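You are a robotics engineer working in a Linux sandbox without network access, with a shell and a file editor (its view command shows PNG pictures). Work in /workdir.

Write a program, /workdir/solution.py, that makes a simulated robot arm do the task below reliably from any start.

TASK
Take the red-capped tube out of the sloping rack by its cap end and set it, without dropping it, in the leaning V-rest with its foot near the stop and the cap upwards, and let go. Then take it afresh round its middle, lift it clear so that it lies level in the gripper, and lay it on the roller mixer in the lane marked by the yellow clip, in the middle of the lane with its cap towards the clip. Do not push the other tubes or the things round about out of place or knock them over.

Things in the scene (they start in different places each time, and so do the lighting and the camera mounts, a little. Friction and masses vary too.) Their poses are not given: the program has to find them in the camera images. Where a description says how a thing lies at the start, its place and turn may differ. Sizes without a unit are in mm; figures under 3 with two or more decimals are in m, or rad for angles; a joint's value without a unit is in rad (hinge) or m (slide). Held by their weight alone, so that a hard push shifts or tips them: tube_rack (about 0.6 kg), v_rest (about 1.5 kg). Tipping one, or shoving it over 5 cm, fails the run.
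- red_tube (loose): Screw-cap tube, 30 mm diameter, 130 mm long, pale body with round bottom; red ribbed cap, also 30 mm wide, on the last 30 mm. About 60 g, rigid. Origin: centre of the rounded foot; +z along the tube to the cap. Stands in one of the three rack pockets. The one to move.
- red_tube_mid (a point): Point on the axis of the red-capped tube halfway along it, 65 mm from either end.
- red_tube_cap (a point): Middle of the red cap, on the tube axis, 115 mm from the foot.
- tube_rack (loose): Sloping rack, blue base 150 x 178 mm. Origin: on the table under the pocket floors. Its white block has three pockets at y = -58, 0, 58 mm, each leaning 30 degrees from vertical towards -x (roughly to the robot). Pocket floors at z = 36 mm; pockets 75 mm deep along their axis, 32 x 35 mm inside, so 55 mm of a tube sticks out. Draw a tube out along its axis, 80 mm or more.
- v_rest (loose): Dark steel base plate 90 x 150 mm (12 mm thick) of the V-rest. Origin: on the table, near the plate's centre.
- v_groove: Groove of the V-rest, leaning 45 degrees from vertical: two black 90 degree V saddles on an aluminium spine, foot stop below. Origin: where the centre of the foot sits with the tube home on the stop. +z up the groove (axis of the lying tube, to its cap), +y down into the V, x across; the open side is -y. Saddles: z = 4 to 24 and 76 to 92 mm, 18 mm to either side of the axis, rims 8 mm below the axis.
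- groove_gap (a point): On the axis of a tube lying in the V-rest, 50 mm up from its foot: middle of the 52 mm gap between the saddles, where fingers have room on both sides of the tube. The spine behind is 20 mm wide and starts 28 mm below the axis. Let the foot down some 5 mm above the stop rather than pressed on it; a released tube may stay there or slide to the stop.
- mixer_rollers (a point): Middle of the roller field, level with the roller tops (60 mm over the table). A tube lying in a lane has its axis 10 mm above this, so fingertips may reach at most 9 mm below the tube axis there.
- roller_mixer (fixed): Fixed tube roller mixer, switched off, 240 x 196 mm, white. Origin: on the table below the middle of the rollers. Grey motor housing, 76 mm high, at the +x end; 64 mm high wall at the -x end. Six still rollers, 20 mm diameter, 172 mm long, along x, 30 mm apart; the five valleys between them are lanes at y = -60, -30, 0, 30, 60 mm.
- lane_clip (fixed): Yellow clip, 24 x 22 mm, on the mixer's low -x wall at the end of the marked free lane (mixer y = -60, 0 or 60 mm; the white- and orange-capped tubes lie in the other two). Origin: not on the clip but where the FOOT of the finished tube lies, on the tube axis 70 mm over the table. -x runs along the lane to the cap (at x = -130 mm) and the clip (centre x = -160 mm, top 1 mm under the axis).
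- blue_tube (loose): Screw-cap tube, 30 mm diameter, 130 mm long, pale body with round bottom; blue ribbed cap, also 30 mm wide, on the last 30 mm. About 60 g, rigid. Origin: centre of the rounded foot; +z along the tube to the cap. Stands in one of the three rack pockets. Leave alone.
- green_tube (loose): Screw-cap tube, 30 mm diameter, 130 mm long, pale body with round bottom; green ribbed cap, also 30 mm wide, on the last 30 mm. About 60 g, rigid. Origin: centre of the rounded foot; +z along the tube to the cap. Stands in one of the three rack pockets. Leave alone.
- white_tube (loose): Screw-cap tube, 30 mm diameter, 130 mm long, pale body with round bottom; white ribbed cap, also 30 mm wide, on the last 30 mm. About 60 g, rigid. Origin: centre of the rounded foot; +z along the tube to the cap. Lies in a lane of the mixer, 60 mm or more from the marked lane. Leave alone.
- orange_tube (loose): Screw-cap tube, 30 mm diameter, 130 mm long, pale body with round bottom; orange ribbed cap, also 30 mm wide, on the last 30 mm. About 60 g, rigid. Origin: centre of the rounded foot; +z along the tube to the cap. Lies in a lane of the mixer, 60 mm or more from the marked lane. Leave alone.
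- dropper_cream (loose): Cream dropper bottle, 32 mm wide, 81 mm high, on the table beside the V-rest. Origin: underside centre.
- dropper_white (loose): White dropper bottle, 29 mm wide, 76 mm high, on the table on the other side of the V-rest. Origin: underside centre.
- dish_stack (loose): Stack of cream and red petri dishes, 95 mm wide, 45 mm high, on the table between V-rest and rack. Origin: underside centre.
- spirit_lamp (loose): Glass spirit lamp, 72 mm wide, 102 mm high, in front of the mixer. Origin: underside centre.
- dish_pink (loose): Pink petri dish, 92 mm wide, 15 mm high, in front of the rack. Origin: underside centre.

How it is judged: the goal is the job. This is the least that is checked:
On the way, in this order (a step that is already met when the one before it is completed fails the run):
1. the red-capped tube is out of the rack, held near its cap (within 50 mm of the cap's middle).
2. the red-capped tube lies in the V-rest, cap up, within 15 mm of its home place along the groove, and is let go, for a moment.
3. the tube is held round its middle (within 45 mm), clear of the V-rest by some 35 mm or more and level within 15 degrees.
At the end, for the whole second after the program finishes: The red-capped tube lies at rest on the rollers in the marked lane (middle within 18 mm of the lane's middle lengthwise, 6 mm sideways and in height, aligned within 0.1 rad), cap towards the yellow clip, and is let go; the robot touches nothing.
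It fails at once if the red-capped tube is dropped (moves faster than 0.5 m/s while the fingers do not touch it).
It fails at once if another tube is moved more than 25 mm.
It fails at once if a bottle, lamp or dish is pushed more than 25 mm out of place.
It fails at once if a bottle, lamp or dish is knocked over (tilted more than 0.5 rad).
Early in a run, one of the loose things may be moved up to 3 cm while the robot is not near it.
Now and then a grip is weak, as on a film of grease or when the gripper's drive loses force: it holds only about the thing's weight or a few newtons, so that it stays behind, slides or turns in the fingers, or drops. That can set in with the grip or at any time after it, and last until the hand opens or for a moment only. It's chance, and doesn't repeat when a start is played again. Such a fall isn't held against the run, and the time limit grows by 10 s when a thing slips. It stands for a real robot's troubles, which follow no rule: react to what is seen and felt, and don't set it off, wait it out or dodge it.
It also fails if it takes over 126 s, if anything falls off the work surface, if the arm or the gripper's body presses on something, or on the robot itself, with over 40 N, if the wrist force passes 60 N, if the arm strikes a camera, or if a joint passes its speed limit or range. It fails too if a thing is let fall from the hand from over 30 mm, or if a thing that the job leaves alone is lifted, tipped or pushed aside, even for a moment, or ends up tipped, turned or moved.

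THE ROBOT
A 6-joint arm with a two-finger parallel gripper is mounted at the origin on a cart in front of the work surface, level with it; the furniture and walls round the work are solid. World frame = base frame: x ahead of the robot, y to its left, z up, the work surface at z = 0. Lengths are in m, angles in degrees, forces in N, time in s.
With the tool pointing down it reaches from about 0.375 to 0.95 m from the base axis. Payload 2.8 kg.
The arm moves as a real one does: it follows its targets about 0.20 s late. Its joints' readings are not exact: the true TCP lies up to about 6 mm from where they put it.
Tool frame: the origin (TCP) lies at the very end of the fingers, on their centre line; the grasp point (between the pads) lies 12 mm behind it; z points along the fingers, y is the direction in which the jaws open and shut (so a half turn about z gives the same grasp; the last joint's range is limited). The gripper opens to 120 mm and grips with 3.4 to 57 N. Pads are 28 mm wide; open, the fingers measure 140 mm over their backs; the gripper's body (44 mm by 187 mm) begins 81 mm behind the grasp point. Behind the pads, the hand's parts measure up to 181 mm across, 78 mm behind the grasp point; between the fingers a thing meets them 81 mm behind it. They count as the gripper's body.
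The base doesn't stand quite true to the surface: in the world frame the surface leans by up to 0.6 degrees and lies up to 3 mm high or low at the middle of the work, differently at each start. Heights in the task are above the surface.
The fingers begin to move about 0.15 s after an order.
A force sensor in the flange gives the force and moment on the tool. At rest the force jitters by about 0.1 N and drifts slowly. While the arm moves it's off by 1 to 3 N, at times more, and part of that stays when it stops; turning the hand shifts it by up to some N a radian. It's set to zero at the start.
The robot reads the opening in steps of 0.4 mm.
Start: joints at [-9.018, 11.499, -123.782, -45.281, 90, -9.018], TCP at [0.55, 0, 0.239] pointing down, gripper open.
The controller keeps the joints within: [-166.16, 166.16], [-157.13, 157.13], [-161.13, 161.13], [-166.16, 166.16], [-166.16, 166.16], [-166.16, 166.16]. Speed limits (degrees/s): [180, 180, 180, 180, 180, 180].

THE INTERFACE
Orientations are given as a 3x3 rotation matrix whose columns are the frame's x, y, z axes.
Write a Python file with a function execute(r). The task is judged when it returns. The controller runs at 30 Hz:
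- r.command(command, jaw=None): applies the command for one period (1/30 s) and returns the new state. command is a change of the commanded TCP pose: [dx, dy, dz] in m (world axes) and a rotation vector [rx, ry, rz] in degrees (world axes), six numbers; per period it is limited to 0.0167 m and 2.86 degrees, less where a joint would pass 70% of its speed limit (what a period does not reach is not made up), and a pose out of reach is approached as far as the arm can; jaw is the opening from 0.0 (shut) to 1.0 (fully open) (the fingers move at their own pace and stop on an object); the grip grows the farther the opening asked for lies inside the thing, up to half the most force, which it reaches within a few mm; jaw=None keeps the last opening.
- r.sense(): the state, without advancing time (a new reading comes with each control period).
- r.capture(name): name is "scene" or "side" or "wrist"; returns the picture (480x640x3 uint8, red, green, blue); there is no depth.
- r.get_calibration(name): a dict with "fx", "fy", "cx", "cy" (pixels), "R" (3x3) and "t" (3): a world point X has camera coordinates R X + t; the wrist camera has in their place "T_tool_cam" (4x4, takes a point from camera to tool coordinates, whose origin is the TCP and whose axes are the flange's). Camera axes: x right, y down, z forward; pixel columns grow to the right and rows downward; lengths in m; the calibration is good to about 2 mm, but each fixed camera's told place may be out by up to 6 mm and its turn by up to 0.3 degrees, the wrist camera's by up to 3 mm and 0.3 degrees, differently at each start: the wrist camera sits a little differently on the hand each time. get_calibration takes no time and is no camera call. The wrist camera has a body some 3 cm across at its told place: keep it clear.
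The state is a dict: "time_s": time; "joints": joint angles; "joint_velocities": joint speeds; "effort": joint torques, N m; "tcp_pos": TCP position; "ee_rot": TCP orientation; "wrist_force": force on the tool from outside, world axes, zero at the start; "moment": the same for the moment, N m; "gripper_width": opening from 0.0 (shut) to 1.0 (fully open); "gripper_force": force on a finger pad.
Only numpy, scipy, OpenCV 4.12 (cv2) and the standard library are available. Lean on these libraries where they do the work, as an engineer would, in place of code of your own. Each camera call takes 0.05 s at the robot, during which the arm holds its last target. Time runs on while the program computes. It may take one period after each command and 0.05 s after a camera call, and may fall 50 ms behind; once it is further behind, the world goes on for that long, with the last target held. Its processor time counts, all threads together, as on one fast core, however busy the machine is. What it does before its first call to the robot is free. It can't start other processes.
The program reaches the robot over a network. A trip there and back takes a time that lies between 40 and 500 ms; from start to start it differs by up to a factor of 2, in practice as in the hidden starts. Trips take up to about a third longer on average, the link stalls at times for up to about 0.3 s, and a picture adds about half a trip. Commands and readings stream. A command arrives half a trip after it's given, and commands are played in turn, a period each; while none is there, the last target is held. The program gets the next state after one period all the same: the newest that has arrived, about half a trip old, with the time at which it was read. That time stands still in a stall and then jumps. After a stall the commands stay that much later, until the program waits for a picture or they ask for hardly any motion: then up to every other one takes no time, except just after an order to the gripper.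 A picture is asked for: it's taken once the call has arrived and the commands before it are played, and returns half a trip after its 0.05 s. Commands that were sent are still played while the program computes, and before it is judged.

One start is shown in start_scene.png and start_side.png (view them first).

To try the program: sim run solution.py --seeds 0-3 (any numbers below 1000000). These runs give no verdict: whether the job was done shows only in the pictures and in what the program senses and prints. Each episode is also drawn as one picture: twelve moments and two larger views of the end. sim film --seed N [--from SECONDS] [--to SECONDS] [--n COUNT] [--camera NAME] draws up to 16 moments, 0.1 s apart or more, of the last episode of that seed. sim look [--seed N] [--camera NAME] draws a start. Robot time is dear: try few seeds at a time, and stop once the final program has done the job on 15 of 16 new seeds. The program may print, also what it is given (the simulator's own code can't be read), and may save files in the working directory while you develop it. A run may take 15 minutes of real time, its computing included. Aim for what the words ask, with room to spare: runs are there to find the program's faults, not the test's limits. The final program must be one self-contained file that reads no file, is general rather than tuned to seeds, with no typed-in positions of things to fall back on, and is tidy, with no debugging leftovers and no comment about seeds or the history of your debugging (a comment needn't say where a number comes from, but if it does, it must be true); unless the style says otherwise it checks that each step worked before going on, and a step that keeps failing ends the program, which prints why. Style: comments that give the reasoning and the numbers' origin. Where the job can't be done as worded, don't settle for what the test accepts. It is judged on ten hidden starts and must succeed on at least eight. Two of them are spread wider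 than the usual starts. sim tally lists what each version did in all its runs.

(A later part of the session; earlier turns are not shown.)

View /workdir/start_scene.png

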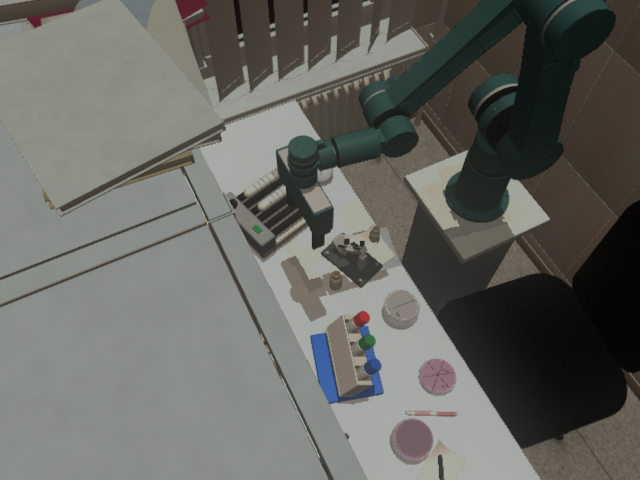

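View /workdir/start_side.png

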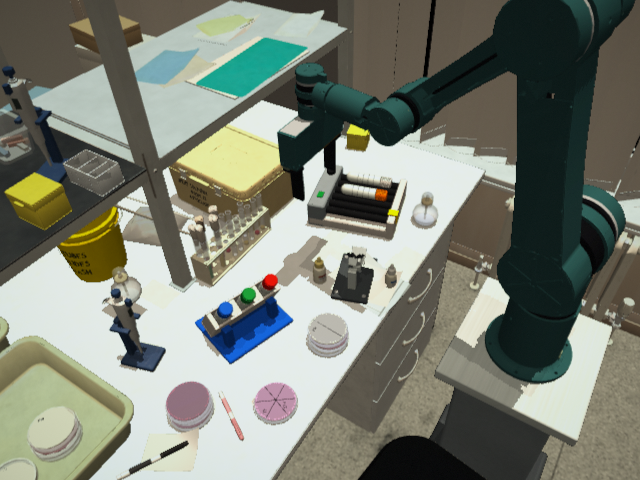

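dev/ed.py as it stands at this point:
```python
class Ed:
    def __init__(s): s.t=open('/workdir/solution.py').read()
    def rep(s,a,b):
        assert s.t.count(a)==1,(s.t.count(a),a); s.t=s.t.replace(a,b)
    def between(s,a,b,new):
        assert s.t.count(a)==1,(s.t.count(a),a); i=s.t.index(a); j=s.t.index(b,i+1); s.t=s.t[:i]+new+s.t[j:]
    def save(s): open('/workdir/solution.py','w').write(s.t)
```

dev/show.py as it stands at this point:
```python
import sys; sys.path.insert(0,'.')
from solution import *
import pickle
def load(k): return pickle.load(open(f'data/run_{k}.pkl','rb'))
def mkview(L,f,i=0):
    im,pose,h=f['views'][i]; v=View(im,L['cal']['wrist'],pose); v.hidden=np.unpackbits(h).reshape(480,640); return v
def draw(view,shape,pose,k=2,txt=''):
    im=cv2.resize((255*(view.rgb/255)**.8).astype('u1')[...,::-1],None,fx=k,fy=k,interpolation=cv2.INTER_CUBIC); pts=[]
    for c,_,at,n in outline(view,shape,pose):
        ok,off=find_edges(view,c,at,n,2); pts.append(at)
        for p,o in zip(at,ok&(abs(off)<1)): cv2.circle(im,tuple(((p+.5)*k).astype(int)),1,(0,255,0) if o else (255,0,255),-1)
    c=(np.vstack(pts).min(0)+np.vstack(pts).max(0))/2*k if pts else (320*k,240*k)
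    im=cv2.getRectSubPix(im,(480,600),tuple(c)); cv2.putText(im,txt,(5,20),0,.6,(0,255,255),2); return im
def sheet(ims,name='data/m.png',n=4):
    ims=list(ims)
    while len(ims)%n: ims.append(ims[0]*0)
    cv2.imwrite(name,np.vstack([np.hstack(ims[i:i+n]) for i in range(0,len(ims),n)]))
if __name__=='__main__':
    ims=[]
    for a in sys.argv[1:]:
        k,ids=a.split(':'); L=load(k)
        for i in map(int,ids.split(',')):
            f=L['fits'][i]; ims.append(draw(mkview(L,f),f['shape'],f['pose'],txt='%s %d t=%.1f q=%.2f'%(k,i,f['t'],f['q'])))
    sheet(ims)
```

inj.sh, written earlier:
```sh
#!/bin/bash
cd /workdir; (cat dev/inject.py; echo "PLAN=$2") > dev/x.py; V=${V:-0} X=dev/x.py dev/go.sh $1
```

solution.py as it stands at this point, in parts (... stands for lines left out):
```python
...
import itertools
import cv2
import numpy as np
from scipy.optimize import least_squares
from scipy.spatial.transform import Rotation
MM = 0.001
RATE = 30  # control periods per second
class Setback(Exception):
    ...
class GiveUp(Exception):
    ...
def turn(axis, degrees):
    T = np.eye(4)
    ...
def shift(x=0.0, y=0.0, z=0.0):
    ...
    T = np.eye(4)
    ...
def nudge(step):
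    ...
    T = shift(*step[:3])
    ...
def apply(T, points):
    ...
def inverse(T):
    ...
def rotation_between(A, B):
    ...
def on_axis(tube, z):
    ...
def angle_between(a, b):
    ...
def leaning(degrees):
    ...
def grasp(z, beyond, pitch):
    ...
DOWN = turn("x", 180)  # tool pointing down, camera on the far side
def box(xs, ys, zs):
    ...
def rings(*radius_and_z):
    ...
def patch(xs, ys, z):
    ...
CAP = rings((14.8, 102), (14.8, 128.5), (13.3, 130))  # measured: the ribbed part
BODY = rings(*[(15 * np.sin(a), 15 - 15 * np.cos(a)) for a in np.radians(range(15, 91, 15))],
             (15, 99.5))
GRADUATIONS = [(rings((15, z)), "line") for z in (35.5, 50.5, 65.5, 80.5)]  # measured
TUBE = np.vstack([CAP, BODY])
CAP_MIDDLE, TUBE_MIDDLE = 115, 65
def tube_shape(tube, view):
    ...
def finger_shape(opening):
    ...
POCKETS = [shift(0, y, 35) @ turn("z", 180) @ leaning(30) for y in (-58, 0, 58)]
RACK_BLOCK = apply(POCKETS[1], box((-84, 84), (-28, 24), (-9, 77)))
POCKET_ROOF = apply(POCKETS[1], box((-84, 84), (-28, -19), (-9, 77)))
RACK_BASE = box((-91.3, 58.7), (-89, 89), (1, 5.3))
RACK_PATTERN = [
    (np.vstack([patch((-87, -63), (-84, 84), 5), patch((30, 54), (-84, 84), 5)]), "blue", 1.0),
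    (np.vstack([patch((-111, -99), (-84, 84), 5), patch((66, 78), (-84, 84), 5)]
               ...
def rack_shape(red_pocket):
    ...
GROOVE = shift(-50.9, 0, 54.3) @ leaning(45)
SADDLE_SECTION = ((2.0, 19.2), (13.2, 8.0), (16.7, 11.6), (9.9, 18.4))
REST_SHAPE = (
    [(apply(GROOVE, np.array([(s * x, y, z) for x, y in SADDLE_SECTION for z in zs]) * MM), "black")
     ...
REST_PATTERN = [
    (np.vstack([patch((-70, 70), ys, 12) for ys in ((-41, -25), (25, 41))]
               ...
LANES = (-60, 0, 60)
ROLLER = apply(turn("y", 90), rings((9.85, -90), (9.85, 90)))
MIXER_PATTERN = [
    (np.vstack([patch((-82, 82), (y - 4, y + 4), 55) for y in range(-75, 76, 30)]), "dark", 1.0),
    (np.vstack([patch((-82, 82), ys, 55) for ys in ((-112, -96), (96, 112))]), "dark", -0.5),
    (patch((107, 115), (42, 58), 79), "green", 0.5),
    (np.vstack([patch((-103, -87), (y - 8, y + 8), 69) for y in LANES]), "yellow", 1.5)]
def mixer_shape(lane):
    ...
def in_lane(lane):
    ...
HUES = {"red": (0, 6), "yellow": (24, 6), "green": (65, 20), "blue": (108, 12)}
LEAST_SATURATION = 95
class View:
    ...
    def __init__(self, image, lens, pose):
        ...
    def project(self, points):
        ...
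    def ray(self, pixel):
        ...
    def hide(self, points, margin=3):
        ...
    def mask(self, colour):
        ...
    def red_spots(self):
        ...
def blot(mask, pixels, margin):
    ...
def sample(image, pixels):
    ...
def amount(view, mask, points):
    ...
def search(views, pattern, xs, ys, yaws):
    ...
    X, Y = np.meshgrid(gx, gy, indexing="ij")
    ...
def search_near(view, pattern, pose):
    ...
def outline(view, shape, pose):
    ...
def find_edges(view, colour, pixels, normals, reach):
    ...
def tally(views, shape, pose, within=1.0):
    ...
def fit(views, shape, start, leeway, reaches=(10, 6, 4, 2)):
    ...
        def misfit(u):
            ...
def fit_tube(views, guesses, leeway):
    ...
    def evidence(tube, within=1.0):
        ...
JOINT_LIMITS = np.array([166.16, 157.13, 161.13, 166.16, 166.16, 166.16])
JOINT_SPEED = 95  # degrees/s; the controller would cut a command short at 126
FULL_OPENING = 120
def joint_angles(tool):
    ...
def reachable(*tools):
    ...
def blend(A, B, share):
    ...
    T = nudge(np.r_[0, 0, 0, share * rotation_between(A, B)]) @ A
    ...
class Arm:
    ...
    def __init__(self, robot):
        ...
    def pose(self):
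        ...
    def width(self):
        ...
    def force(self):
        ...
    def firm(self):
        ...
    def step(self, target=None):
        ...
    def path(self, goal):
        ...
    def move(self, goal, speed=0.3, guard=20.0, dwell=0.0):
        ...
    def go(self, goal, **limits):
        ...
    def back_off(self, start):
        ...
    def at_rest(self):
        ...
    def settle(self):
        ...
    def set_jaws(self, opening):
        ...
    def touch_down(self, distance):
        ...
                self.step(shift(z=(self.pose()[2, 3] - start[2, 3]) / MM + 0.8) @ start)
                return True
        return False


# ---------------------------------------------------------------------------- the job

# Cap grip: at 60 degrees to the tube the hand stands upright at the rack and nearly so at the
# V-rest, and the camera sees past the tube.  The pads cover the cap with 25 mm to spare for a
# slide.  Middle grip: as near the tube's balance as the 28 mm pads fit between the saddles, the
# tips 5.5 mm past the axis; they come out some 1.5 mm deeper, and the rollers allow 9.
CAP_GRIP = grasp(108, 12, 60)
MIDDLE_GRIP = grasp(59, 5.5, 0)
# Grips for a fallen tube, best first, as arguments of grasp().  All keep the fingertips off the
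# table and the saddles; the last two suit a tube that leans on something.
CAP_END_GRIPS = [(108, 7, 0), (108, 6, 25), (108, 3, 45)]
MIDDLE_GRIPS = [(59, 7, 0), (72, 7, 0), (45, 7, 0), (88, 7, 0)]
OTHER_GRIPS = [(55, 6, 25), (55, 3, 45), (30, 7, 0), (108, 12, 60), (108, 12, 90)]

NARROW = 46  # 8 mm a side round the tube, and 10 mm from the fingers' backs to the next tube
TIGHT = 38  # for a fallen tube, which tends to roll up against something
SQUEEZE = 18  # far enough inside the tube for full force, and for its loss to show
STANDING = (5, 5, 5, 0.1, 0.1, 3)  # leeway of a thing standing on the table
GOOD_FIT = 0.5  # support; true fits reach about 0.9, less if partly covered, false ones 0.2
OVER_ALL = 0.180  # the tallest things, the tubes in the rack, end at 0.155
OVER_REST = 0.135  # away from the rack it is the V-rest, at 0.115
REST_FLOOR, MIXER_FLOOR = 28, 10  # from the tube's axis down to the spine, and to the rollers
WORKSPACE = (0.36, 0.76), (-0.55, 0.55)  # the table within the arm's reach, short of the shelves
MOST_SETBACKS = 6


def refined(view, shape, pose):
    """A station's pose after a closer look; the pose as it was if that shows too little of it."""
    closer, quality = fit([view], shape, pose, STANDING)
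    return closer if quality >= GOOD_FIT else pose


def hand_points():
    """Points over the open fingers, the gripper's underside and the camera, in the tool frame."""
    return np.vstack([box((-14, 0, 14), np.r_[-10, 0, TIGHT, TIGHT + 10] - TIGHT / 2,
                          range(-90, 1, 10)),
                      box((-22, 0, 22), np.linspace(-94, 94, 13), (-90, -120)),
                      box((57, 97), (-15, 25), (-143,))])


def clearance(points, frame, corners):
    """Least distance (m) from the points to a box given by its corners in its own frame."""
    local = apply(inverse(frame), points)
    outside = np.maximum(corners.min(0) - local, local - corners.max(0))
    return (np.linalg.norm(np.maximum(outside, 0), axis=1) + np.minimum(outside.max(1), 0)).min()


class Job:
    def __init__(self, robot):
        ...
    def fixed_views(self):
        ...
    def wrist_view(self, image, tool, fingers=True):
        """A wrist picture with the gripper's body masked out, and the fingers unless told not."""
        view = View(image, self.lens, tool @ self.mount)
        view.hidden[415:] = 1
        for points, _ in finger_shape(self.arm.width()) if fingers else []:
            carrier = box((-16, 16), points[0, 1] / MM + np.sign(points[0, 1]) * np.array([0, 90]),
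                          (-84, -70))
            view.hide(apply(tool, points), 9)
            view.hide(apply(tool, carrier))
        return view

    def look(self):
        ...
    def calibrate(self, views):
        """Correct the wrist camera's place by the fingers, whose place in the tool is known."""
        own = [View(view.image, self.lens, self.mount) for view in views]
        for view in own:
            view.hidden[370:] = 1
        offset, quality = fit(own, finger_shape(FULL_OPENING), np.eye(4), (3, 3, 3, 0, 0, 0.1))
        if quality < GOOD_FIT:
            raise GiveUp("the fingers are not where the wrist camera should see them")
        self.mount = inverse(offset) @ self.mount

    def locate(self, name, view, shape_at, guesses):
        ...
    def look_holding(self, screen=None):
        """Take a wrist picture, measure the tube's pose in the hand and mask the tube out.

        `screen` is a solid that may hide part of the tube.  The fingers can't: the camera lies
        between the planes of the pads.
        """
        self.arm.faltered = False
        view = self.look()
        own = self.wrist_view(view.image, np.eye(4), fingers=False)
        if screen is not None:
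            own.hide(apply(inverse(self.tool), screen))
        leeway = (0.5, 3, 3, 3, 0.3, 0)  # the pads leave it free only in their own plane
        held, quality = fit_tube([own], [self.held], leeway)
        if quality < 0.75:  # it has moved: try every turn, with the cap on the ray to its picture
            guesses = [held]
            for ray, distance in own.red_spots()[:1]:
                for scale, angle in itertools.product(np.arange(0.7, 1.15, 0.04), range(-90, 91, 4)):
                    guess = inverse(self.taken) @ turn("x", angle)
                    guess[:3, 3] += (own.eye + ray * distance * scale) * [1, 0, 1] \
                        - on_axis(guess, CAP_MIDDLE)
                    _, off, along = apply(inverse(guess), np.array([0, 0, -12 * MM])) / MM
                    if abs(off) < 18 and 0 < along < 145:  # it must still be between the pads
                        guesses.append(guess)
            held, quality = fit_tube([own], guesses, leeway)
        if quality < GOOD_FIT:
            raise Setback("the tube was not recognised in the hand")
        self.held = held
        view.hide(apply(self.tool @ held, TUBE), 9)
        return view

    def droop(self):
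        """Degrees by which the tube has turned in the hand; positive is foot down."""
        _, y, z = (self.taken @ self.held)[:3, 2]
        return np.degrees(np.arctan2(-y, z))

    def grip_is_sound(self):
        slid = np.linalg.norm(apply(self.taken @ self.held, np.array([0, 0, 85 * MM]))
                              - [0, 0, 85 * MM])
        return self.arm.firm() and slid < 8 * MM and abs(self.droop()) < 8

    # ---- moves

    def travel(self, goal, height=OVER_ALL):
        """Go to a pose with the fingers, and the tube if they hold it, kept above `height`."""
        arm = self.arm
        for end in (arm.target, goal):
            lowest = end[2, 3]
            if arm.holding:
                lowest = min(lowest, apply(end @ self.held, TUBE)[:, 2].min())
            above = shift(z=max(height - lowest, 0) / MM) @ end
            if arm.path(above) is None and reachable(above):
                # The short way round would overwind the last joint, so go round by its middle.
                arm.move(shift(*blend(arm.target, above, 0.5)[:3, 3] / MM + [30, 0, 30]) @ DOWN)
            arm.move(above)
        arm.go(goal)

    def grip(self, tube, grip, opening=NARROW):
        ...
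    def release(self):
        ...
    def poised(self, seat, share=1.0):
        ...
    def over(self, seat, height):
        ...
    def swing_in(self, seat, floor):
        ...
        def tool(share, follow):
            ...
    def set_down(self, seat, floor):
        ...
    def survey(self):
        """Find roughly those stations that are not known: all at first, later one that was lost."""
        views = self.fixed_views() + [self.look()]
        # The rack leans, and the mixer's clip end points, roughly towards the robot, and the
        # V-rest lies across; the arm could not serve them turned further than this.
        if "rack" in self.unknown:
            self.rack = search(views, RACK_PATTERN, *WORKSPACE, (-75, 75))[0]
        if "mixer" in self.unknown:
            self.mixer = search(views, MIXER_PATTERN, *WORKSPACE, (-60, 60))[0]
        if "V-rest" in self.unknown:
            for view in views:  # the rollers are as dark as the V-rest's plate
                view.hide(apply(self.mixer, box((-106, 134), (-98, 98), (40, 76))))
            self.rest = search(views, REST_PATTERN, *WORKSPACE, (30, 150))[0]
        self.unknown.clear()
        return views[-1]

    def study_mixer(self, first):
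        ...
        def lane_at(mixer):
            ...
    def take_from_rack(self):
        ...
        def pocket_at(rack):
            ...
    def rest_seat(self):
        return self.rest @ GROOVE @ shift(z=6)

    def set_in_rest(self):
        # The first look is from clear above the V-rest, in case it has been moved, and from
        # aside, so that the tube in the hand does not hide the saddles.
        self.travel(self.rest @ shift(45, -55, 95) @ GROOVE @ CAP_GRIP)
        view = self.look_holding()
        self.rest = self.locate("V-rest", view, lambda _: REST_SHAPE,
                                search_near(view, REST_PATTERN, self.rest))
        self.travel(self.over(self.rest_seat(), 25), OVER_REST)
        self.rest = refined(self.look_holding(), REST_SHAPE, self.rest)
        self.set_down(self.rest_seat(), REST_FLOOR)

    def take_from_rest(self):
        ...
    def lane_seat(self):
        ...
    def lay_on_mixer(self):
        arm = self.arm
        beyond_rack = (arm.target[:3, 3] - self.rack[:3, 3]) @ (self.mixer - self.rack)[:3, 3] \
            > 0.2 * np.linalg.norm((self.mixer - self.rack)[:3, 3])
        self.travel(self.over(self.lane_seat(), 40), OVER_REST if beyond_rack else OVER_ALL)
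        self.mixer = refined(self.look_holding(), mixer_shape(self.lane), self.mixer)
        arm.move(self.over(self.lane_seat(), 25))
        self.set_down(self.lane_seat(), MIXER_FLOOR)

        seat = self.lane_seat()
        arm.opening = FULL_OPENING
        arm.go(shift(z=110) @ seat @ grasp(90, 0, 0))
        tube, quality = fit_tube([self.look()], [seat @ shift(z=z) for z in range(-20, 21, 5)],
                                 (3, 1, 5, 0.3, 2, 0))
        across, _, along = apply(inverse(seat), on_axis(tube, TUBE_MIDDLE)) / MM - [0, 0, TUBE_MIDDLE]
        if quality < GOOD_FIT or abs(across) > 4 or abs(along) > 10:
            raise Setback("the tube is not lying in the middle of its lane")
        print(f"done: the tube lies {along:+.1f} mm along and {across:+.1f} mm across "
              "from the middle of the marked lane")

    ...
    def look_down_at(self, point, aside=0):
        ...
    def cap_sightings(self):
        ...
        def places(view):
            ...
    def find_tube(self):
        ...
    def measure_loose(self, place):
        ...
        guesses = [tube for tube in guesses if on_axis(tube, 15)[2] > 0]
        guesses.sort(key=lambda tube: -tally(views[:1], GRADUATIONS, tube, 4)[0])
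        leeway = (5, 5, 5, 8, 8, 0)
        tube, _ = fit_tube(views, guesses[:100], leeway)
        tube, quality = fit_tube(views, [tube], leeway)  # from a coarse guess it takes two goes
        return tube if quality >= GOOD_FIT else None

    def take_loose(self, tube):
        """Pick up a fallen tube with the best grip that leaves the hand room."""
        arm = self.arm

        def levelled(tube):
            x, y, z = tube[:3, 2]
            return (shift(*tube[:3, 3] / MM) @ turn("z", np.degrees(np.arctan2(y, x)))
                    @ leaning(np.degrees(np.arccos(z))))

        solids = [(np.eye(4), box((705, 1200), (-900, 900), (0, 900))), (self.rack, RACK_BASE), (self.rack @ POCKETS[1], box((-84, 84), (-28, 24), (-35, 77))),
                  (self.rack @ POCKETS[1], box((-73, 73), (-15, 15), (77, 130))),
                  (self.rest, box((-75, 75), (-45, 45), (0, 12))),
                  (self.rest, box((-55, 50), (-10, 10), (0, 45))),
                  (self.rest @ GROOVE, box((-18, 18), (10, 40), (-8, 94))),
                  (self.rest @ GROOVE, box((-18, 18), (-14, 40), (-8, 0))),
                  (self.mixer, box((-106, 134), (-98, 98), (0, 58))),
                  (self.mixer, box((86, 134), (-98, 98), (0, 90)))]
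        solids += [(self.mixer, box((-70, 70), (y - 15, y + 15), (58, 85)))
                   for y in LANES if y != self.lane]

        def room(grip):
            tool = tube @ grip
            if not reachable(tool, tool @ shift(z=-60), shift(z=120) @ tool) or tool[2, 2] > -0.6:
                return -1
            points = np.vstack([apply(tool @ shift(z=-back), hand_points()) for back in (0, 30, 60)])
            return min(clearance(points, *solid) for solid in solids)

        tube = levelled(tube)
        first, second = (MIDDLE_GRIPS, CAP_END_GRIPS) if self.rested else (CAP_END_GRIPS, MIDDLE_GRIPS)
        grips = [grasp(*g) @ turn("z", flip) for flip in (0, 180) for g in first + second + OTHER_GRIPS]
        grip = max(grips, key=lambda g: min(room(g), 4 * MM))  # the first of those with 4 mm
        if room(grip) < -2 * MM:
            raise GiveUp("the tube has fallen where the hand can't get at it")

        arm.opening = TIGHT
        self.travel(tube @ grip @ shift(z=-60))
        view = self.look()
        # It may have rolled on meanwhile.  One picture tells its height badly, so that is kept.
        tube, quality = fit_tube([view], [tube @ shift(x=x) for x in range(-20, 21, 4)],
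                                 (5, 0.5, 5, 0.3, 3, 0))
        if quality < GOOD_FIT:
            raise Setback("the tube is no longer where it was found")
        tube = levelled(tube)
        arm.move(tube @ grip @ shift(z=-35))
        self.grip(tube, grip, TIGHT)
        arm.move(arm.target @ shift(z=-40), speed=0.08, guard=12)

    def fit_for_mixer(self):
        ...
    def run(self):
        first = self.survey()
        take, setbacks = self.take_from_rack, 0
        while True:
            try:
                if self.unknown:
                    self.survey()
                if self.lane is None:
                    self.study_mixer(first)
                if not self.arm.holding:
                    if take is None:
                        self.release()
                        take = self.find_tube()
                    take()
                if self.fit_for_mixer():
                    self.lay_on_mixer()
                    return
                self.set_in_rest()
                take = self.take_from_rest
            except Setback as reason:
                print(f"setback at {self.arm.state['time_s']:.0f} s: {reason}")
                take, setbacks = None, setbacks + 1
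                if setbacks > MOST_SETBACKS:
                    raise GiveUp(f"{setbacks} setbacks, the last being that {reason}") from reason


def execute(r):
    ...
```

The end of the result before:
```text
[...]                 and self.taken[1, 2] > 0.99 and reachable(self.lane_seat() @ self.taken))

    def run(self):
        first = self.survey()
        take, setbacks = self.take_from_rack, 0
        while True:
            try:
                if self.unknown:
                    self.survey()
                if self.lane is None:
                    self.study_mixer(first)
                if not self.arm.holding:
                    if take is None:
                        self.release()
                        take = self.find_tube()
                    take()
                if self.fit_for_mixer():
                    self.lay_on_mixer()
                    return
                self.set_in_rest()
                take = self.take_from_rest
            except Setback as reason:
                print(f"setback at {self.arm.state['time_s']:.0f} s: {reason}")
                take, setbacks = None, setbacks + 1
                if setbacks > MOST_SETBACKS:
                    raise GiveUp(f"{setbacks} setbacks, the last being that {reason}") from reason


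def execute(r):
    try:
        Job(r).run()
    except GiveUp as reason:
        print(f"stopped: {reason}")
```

```bash
cd /workdir; python3 - <<'E'
import sys; sys.path.insert(0,'dev')
from ed import Ed
e=Ed()
e.between("# Cap grip: at 60","NARROW = 46",'''# Cap grip: at 60 degrees to the tube the hand stands upright at the rack and nearly so at the
# V-rest, the camera sees past the tube, and the tube can slide 20 mm and still be held.
CAP_GRIP = grasp(108, 12, 60)
# Middle grip: as near the tube's balance as the 28 mm pads fit between the saddles.  The tips aim
# 5.5 mm past the axis: measured in the hand they come out 1.5 mm deeper, and the rollers allow 9.
MIDDLE_GRIP = grasp(59, 5.5, 0)
# Grips for a fallen tube, best first, as arguments of grasp().  All keep the fingertips off the
# V-rest's saddles; the last two suit a tube that leans on something.
CAP_END_GRIPS = [(108, 7, 0), (108, 6, 25), (108, 3, 45)]
MIDDLE_GRIPS = [(59, 6, 0), (72, 6, 0), (45, 6, 0), (88, 6, 0)]
OTHER_GRIPS = [(55, 6, 25), (55, 3, 45), (30, 6, 0), (108, 12, 60), (108, 12, 90)]

''')
e.rep("the table within the arm's reach, short of the shelves\n","the table within the arm's reach, short of the shelves\nKEEP_OUT = box((705, 1200), (-900, 900), (0, 900))  # measured: the shelves and what is under them\n")
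e.between("def hand_points","def clearance",'''# Points over the fingers, the gripper's body and the camera, in the tool frame.
HAND = np.vstack([box((-14, 0, 14), np.r_[-10, 0, TIGHT, TIGHT + 10] - TIGHT / 2, range(-90, 1, 10)),
                  box((-22, 0, 22), np.linspace(-94, 94, 13), (-90, -120)),
                  box((57, 97), (-15, 25), (-143,))])


def levelled(tube):
    """The same tube, its frame rolled about the axis so that x is level."""
    x, y, z = tube[:3, 2]
    return (shift(*tube[:3, 3] / MM) @ turn("z", np.degrees(np.arctan2(y, x)))
            @ leaning(np.degrees(np.arccos(z))))


''')
e.rep('''        if quality < GOOD_FIT:
            raise GiveUp("the fingers are not where the wrist camera should see them")
        self.mount = inverse(offset) @ self.mount
''','''        if quality >= GOOD_FIT:  # if not, the told place will do, with 3 mm less to spare
            self.mount = inverse(offset) @ self.mount
''')
e.rep('''        view.hidden[415:] = 1
''','''        view.hidden[415:] = 1  # the gripper's body fills the rows below
''')
e.rep('''            view.hidden[370:] = 1
''','''            view.hidden[370:] = 1  # below this the fingers merge with their carriers
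''')
e.rep('''                # The short way round would overwind the last joint, so go round by its middle.
                arm.move(shift(*blend(arm.target, above, 0.5)[:3, 3] / MM + [30, 0, 30]) @ DOWN)
''','''                # The short way round would overwind the last joint, so go by the plain downward
                # pose, a little higher and further out, where the elbow has room.
                arm.move(shift(*blend(arm.target, above, 0.5)[:3, 3] / MM + [30, 0, 30]) @ DOWN)
''')
e.rep('''V-rest lies across; the arm could not serve them turned further than this.''','''V-rest lies across; each is searched for 60 degrees or more to either side of that.''')
e.rep('''        return self.rest @ GROOVE @ shift(z=6)''','''        return self.rest @ GROOVE @ shift(z=5)  # the foot is not to be pressed on the stop''')
e.rep('''        # aside, so that the tube in the hand does not hide the saddles.
        self.travel(self.rest @ shift(45, -55, 95) @ GROOVE @ CAP_GRIP)
''','''        # aside, so that the tube in the hand does not hide the saddles.  It is taken on whichever
        # side is nearer the middle of the workspace, away from the shelves and the arm's base.
        side = 55 if self.rest[0, 3] > np.mean(WORKSPACE[0]) else -55
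        self.travel(self.rest @ shift(45, side, 95) @ GROOVE @ CAP_GRIP)
''')
e.between("        beyond_rack =","        self.mixer = refined",'''        # It is carried as low as may be, in case it falls: over the rack only if it starts there.
        onward = (self.mixer - self.rack)[:3, 3]
        past_rack = (arm.target - self.rack)[:3, 3] @ onward / np.linalg.norm(onward) > 0.15
        self.travel(self.over(self.lane_seat(), 40), OVER_REST if past_rack else OVER_ALL)
''')
e.rep('''        seat = self.lane_seat()
        arm.opening = FULL_OPENING
        arm.go(''','''    def check_lane(self):
        """Look at the finished tube from above; the limits are well inside the task's."""
        seat = self.lane_seat()
        self.arm.opening = FULL_OPENING
        self.arm.go(''')
e.rep('''        across, _, along = apply(inverse(seat), on_axis(tube, TUBE_MIDDLE)) / MM - [0, 0, TUBE_MIDDLE]
''','''        across, _, along = (on_axis(tube, TUBE_MIDDLE) - on_axis(seat, TUBE_MIDDLE)) @ seat[:3, :3] / MM
''')
e.rep('''                    self.lay_on_mixer()
''','''                    self.lay_on_mixer()
                    self.check_lane()
''')
e.between("    def take_loose(self","        arm.opening = TIGHT",'''    def obstacles(self):
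        """Boxes round what is known to be in a low hand's way, each with its frame."""
        pockets, groove = self.rack @ POCKETS[1], self.rest @ GROOVE
        return [(np.eye(4), KEEP_OUT),
                (self.rest, box((-900, 900), (-900, 900), (-50, 0))),  # the table
                (self.rack, RACK_BASE),
                (pockets, box((-84, 84), (-28, 24), (-35, 77))),  # the block on its legs
                (pockets, box((-73, 73), (-15, 15), (77, 130))),  # the other tubes in it
                (self.rest, box((-75, 75), (-45, 45), (0, 12))),  # the plate
                (self.rest, box((-55, 50), (-10, 10), (0, 45))),  # the posts
                (groove, box((-18, 18), (10, 40), (-8, 94))),  # the spine and saddles
                (groove, box((-18, 18), (-14, 40), (-8, 0))),  # the stop
                (self.mixer, box((-106, 134), (-98, 98), (0, 58))),
                (self.mixer, box((86, 134), (-98, 98), (0, 90))),  # the housing and its knob
                *[(self.mixer, box((-70, 70), (y - 15, y + 15), (58, 85)))  # the tubes on it
                  for y in LANES if y != self.lane]]

    def take_loose(self, tube):
        """Pick up a fallen tube with the best grip that leaves the hand room."""
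        arm, tube, obstacles = self.arm, levelled(tube), self.obstacles()

        def room(grip):
            tool = tube @ grip
            from_above = tool[2, 2] < -0.6
            if not (from_above and reachable(tool, tool @ shift(z=-60), shift(z=120) @ tool)):
                return -np.inf
            swept = np.vstack([apply(tool @ shift(z=-back), HAND) for back in (0, 30, 60)])
            return min(clearance(swept, *obstacle) for obstacle in obstacles)

        # The grip that the next step calls for comes first.  With the hand half turned, the
        # tube has to go by way of the V-rest again, so those grips come last.
        wanted = MIDDLE_GRIPS + CAP_END_GRIPS if self.rested else CAP_END_GRIPS + MIDDLE_GRIPS
        grips = [grasp(*g) @ turn("z", flip) for flip in (0, 180) for g in wanted + OTHER_GRIPS]
        grip = max(grips, key=lambda g: min(room(g), 3 * MM))  # the first with 3 mm, else the best
        if room(grip) < -1 * MM:
            raise GiveUp("the tube has fallen where the hand can't get at it")

''')
e.rep('''            for ray, distance in own.red_spots()[:1]:
                for scale, angle in itertools.product(np.arange(0.7, 1.15, 0.04), range(-90, 91, 4)):
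                    guess = inverse(self.taken) @ turn("x", angle)
                    guess[:3, 3] += (own.eye + ray * distance * scale) * [1, 0, 1] \\
                        - on_axis(guess, CAP_MIDDLE)
                    _, off, along = apply(inverse(guess), np.array([0, 0, -12 * MM])) / MM
                    if abs(off) < 18 and 0 < along < 145:  # it must still be between the pads
                        guesses.append(guess)
''','''            for (ray, distance), scale, angle in itertools.product(
                    own.red_spots()[:1], np.arange(0.6, 1.15, 0.04), range(-90, 91, 4)):
                cap = (own.eye + ray * distance * scale) * [1, 0, 1]
                guess = inverse(self.taken) @ turn("x", angle)
                guess[:3, 3] += cap - on_axis(guess, CAP_MIDDLE)
                _, off, along = apply(inverse(guess), np.array([0, 0, -12 * MM])) / MM
                if abs(off) < 18 and 0 < along < 145:  # it must still be between the pads
                    guesses.append(guess)
''')
e.rep('''            guesses = [held]
''','''            # The cap may be out of sight, so turns about the pads are tried as well.
            pads = shift(z=-8)
            guesses = [held] + [pads @ turn("y", angle) @ inverse(pads) @ self.held
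                                for angle in range(-80, 81, 4)]
''')
e.rep('''    def grip_is_sound(self):
        slid = np.linalg.norm(apply(self.taken @ self.held, np.array([0, 0, 85 * MM]))
                              - [0, 0, 85 * MM])
''','''    def grip_is_sound(self):
        """Whether the grip has its force and the tube is still much as it was taken."""
        tcp = self.taken[:3, 3]
        slid = np.linalg.norm(apply(self.taken @ self.held, tcp) - tcp)
''')
e.rep('''                if 0.7 * nearest < distance < 1.7 * farthest and 0.3 < place[0] < 0.8 \\
                        and abs(place[1]) < 0.7:
''','''                on_table = 0.3 < place[0] < 0.8 and abs(place[1]) < 0.7
                if on_table and 0.7 * nearest < distance < 1.7 * farthest:
''')
e.save()
E
awk 'length>100{print FILENAME": "FNR": "length}' solution.py; python3 -c "import solution"
dev/inj.sh 20 "('set_in_rest',3.3,0.4,36)"; dev/inj.sh 23 "('lay_on_mixer',0.5,0.4,36)"; dev/inj.sh 24 "('lay_on_mixer',0.3,15,30.0)";  dev/inj.sh 25 "('set_in_rest',1.3,0.4,36)"
```

```text
solution.py: 615: 101
solution.py: 865: 103
solution.py: 887: 101
solution.py: 971: 104
seed 20: ran (63.19 s, 1.33 s of it while the program computed)
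  peaks (forces smoothed over 0.04 s; joint_speed as a share of its limit): {'wrist_N': 10.11, 'joint_speed': 0.43}
  printed:
        5.9 mixer tries 1 q=0.99 [ 528.  -313.     0.2] yaw 4 d [-2.1 -0.9  0.2]
        9.9 rack tries 1 q=0.91 [556.9 262.7  -4.7] yaw 18 d [ 3.9  2.6 -4.7]
       15.7 held droop 0.9 off [ 0.1 -0.8  1.4] gf 28
      INJECT 19.9
    setback at 21 s: the tube slipped out of the fingers
       38.6 held droop -0.6 off [ 0.2 -0.5 -1. ] gf 28
       38.6 V-rest tries 1 q=0.93 [482.8 -43.   -1.3] yaw 73 d [-2.2  0.7 -1.3]
       41.3 held droop -0.4 off [ 0.2 -0.5 -1. ] gf 28
       44.0 touch True made 1.0
       51.1 held droop 0.5 off [ 0.2 -1.2  0.8] gf 28
       55.5 held droop -0.5 off [ 0.1 -1.6  0.2] gf 28
       58.9 touch True made 2.0
    done: the tube lies +0.4 mm along and -0.1 mm across from the middle of the marked lane
      key 464711 fingers [ 0.4 -1.  -0.7] pics 18 weak at []
seed 20 drawn, picture: /workdir/pics/film_64_20.png
1 run
seed 23: ran (58.48 s, 0.88 s of it while the program computed)
  peaks (forces smoothed over 0.04 s; joint_speed as a share of its limit): {'wrist_N': 15.0, 'joint_speed': 0.37}
  printed:
        5.7 mixer tries 1 q=0.97 [ 524.7 -217.     2. ] yaw 5 d [-1.4 -0.9  2. ]
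        9.7 rack tries 1 q=0.92 [623.2 298.3  -3.4] yaw -10 d [ 1.3 -0.5 -3.4]
       15.9 held droop 1.0 off [ 0.  -1.6  2.4] gf 29
       20.3 held droop 0.9 off [ 0.1 -1.7  2.5] gf 28
       20.3 V-rest tries 1 q=0.98 [459.3  97.9   0.3] yaw 100 d [2.9 0.2 0.3]
       22.6 held droop 1.0 off [ 0.1 -1.6  2.5] gf 29
       25.4 touch True made 1.1
       33.6 held droop -0.5 off [ 0.1 -1.5  0.1] gf 28
      INJECT 34.1417
    setback at 35 s: the tube slipped out of the fingers
       45.4 held droop -0.5 off [ 0.  -1.7  0. ] gf 28
       49.3 held droop -4.7 off [ 0.   0.1 -4.1] gf 28
       54.1 touch True made 2.0
    done: the tube lies +0.5 mm along and -0.0 mm across from the middle of the marked lane
      key 427271 fingers [-0.5 -0.8 -2. ] pics 17 weak at [35, 46]
seed 23 drawn, picture: /workdir/pics/film_65_23.png
1 run
seed 24: ran (51.26 s, 2.19 s of it while the program computed)
  peaks (forces smoothed over 0.04 s; joint_speed as a share of its limit): {'wrist_N': 4.17, 'joint_speed': 0.36}
  printed:
        3.9 mixer tries 1 q=0.99 [ 530.  -312.7   -4.8] yaw 7 d [-0.1 -0.7 -4.8]
        7.8 rack tries 1 q=0.85 [586.2 220.1  -0.8] yaw 3 d [ 0.1 -2.9 -0.8]
       13.6 held droop 0.5 off [ 0.2 -0.1  1. ] gf 29
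       18.2 held droop 0.4 off [ 0.3 -0.1  1. ] gf 29
       18.2 V-rest tries 1 q=0.99 [489.8  14.9  -1.8] yaw 88 d [-0.1  2.2 -1.8]
       20.9 held droop 0.2 off [0.2 0.4 0.5] gf 29
       24.5 touch True made 2.8
       32.3 held droop -0.0 off [ 0.3 -1.3  0.5] gf 28
      INJECT 32.575
    setback at 36 s: the tube was not recognised in the hand
    setback at 39 s: the tube was not recognised in the hand
    setback at 41 s: the tube was not recognised in the hand
    setback at 43 s: the tube was not recognised in the hand
    setback at 45 s: the tube was not recognised in the hand
    setback at 47 s: the tube was not recognised in the hand
    setback at 50 s: the tube was not recognised in the hand
    stopped: 7 setbacks, the last being that the tube was not recognised in the hand
      key 466387 fingers [ 2.5 -3.3  1.2] pics 19 weak at [11]
seed 24 drawn, picture: /workdir/pics/film_66_24.png
1 run
seed 25: ran (26.52 s, 1.33 s of it while the program computed)
  peaks (forces smoothed over 0.04 s; joint_speed as a share of its limit): {'wrist_N': 1.61, 'joint_speed': 0.43}
  printed:
        4.4 mixer tries 1 q=0.93 [ 568.3 -340.5   -2.9] yaw 6 d [-1.7 -0.3 -2.9]
        8.9 rack tries 1 q=0.97 [591.1 281.4  -6.4] yaw 13 d [ 1.6  2.  -6.4]
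       14.8 held droop 1.1 off [ 0.3 -0.8  2. ] gf 28
      INJECT 17.0167
    setback at 18 s: the tube slipped out of the fingers
    stopped: the tube has fallen where the hand can't get at it
      key 438925 fingers [-1.1 -3.  -0.2] pics 10 weak at [18]
seed 25 drawn, picture: /workdir/pics/film_67_25.png
1 run
```

View /workdir/pics/film_66_24.png

View /workdir/pics/film_67_25.png

```bash
cd /workdir; wc -l solution.py; python3 - <<'E'
import sys; sys.path.insert(0,'dev')
from show import *
np.set_printoptions(precision=0,suppress=True)
for k,a,b in(('466387',14,26),('438925',6,16)):
  L=load(k)
  for i,f in list(enumerate(L['fits']))[a:b]: print(k,i,'%.1f %d %.2f'%(f['t'],len(f['shape']),f['q']),f['start'][:3,3]*1e3,f['pose'][:3,3]*1e3,f['pose'][:3,2]*100)
E
```

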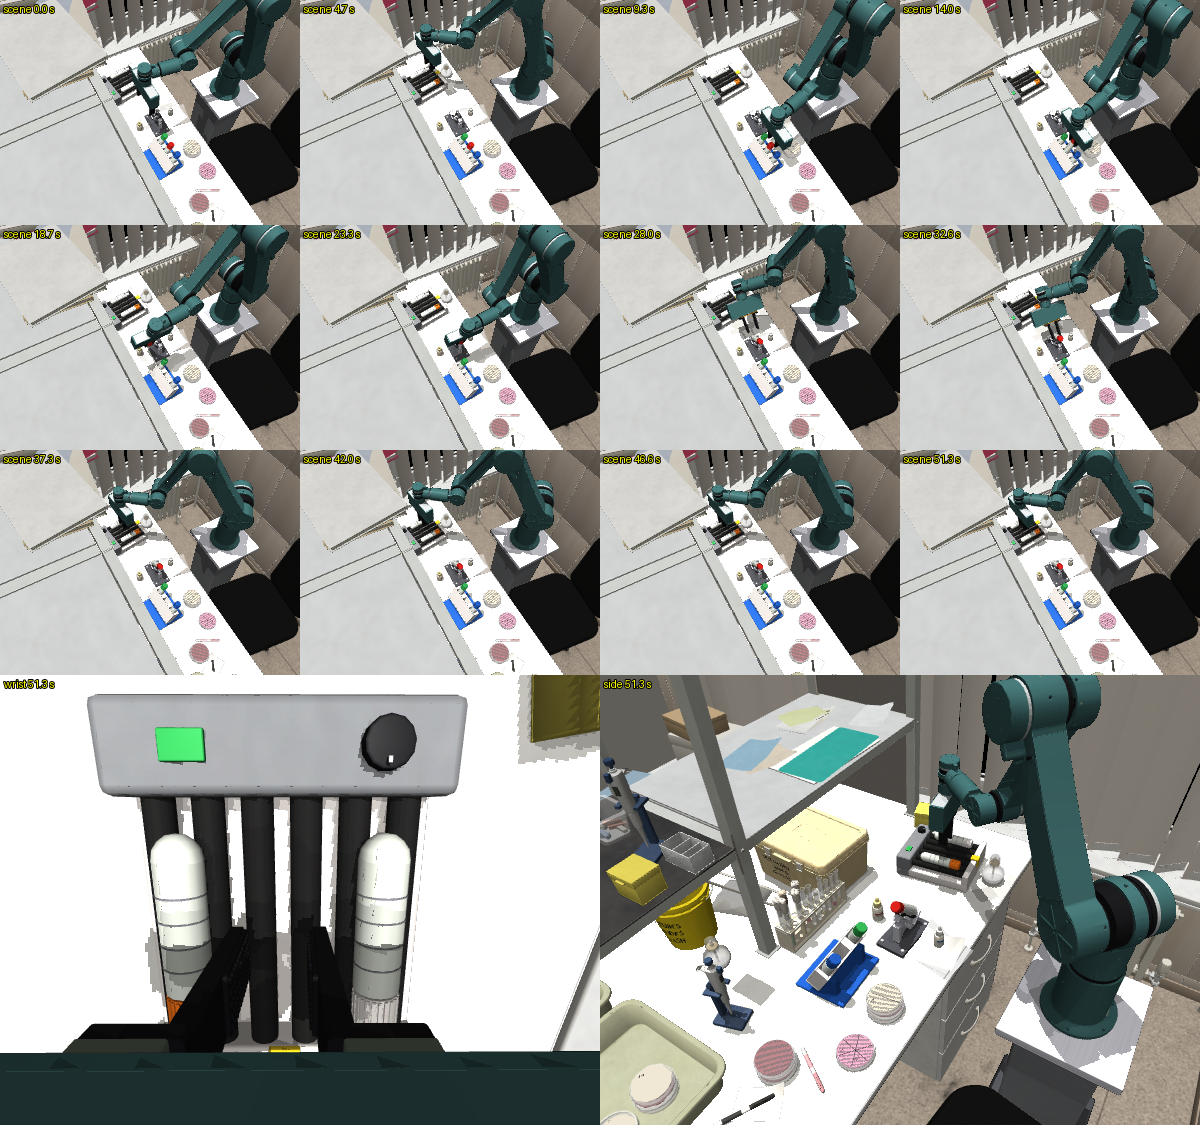

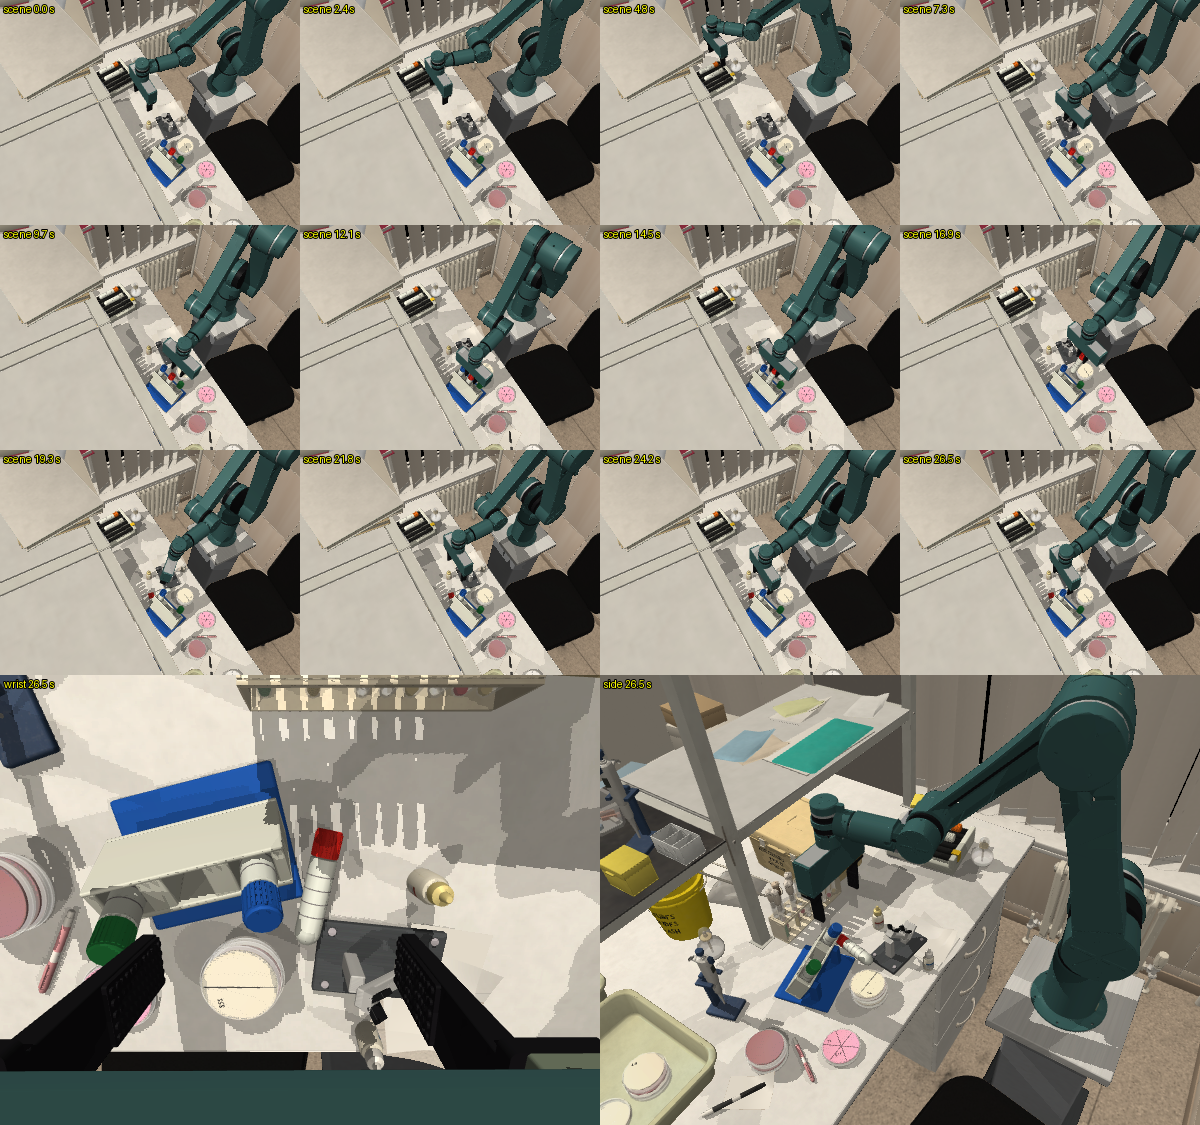

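```text
1123 solution.py
466387 14 32.3 6 0.89 [58.  0. -6.] [58. -0. -7.] [-100.   -0.    0.]
466387 15 36.5 6 0.39 [58. -0. -7.] [57. -0. -6.] [-100.    0.   -0.]
466387 16 36.5 6 0.44 [57. -0. -6.] [56. -0. -5.] [-100.    0.   -3.]
466387 17 36.5 6 0.34 [ 57.  -0. -15.] [ 57.   0. -14.] [-99.  -1.  11.]
466387 18 36.5 6 0.40 [58. -0. -3.] [56. -1. -4.] [-100.    1.   -4.]
466387 19 36.5 6 0.39 [58. -0. -7.] [57. -0. -6.] [-100.    0.   -0.]
466387 20 36.5 6 0.42 [57. -0.  1.] [57. -1. -2.] [-100.    1.   -7.]
466387 21 36.5 6 0.33 [44. -0. 30.] [45. -1. 28.] [-78.   0. -63.]
466387 22 36.5 6 0.41 [ 58.  -0. -11.] [ 58.   0. -10.] [-100.   -0.    3.]
466387 23 36.5 6 0.31 [54. -0. 13.] [54. -1. 12.] [-95.   1. -30.]
466387 24 38.7 6 0.42 [58. -0. -7.] [58. -0. -6.] [-100.    0.   -1.]
466387 25 38.7 6 0.41 [58. -0. -3.] [59. -0. -6.] [-100.    1.   -5.]
438925 6 24.2 6 0.70 [471. 170.  34.] [470. 172.  26.] [ 97. -19. -14.]
438925 7 24.2 6 0.73 [469. 170.  14.] [469. 171.  19.] [ 98. -18.  -6.]
438925 8 24.2 6 0.65 [473. 180.  34.] [471. 179.  26.] [ 96. -24. -15.]
438925 9 24.2 6 0.82 [471. 180.  14.] [469. 174.  15.] [ 98. -21.  -4.]
438925 10 24.2 6 0.66 [477. 169.  57.] [471. 172.  35.] [ 96. -19. -22.]
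438925 11 24.2 6 0.45 [479. 178.  57.] [474. 178.  47.] [ 92. -24. -32.]
438925 12 24.2 6 0.54 [474. 190.  14.] [472. 184.  15.] [ 96. -29.  -3.]
438925 13 24.2 6 0.38 [478. 199.  14.] [478. 201.  18.] [ 90. -43.  -7.]
438925 14 24.2 6 0.83 [469. 174.  15.] [469. 174.  16.] [ 98. -21.  -4.]
```

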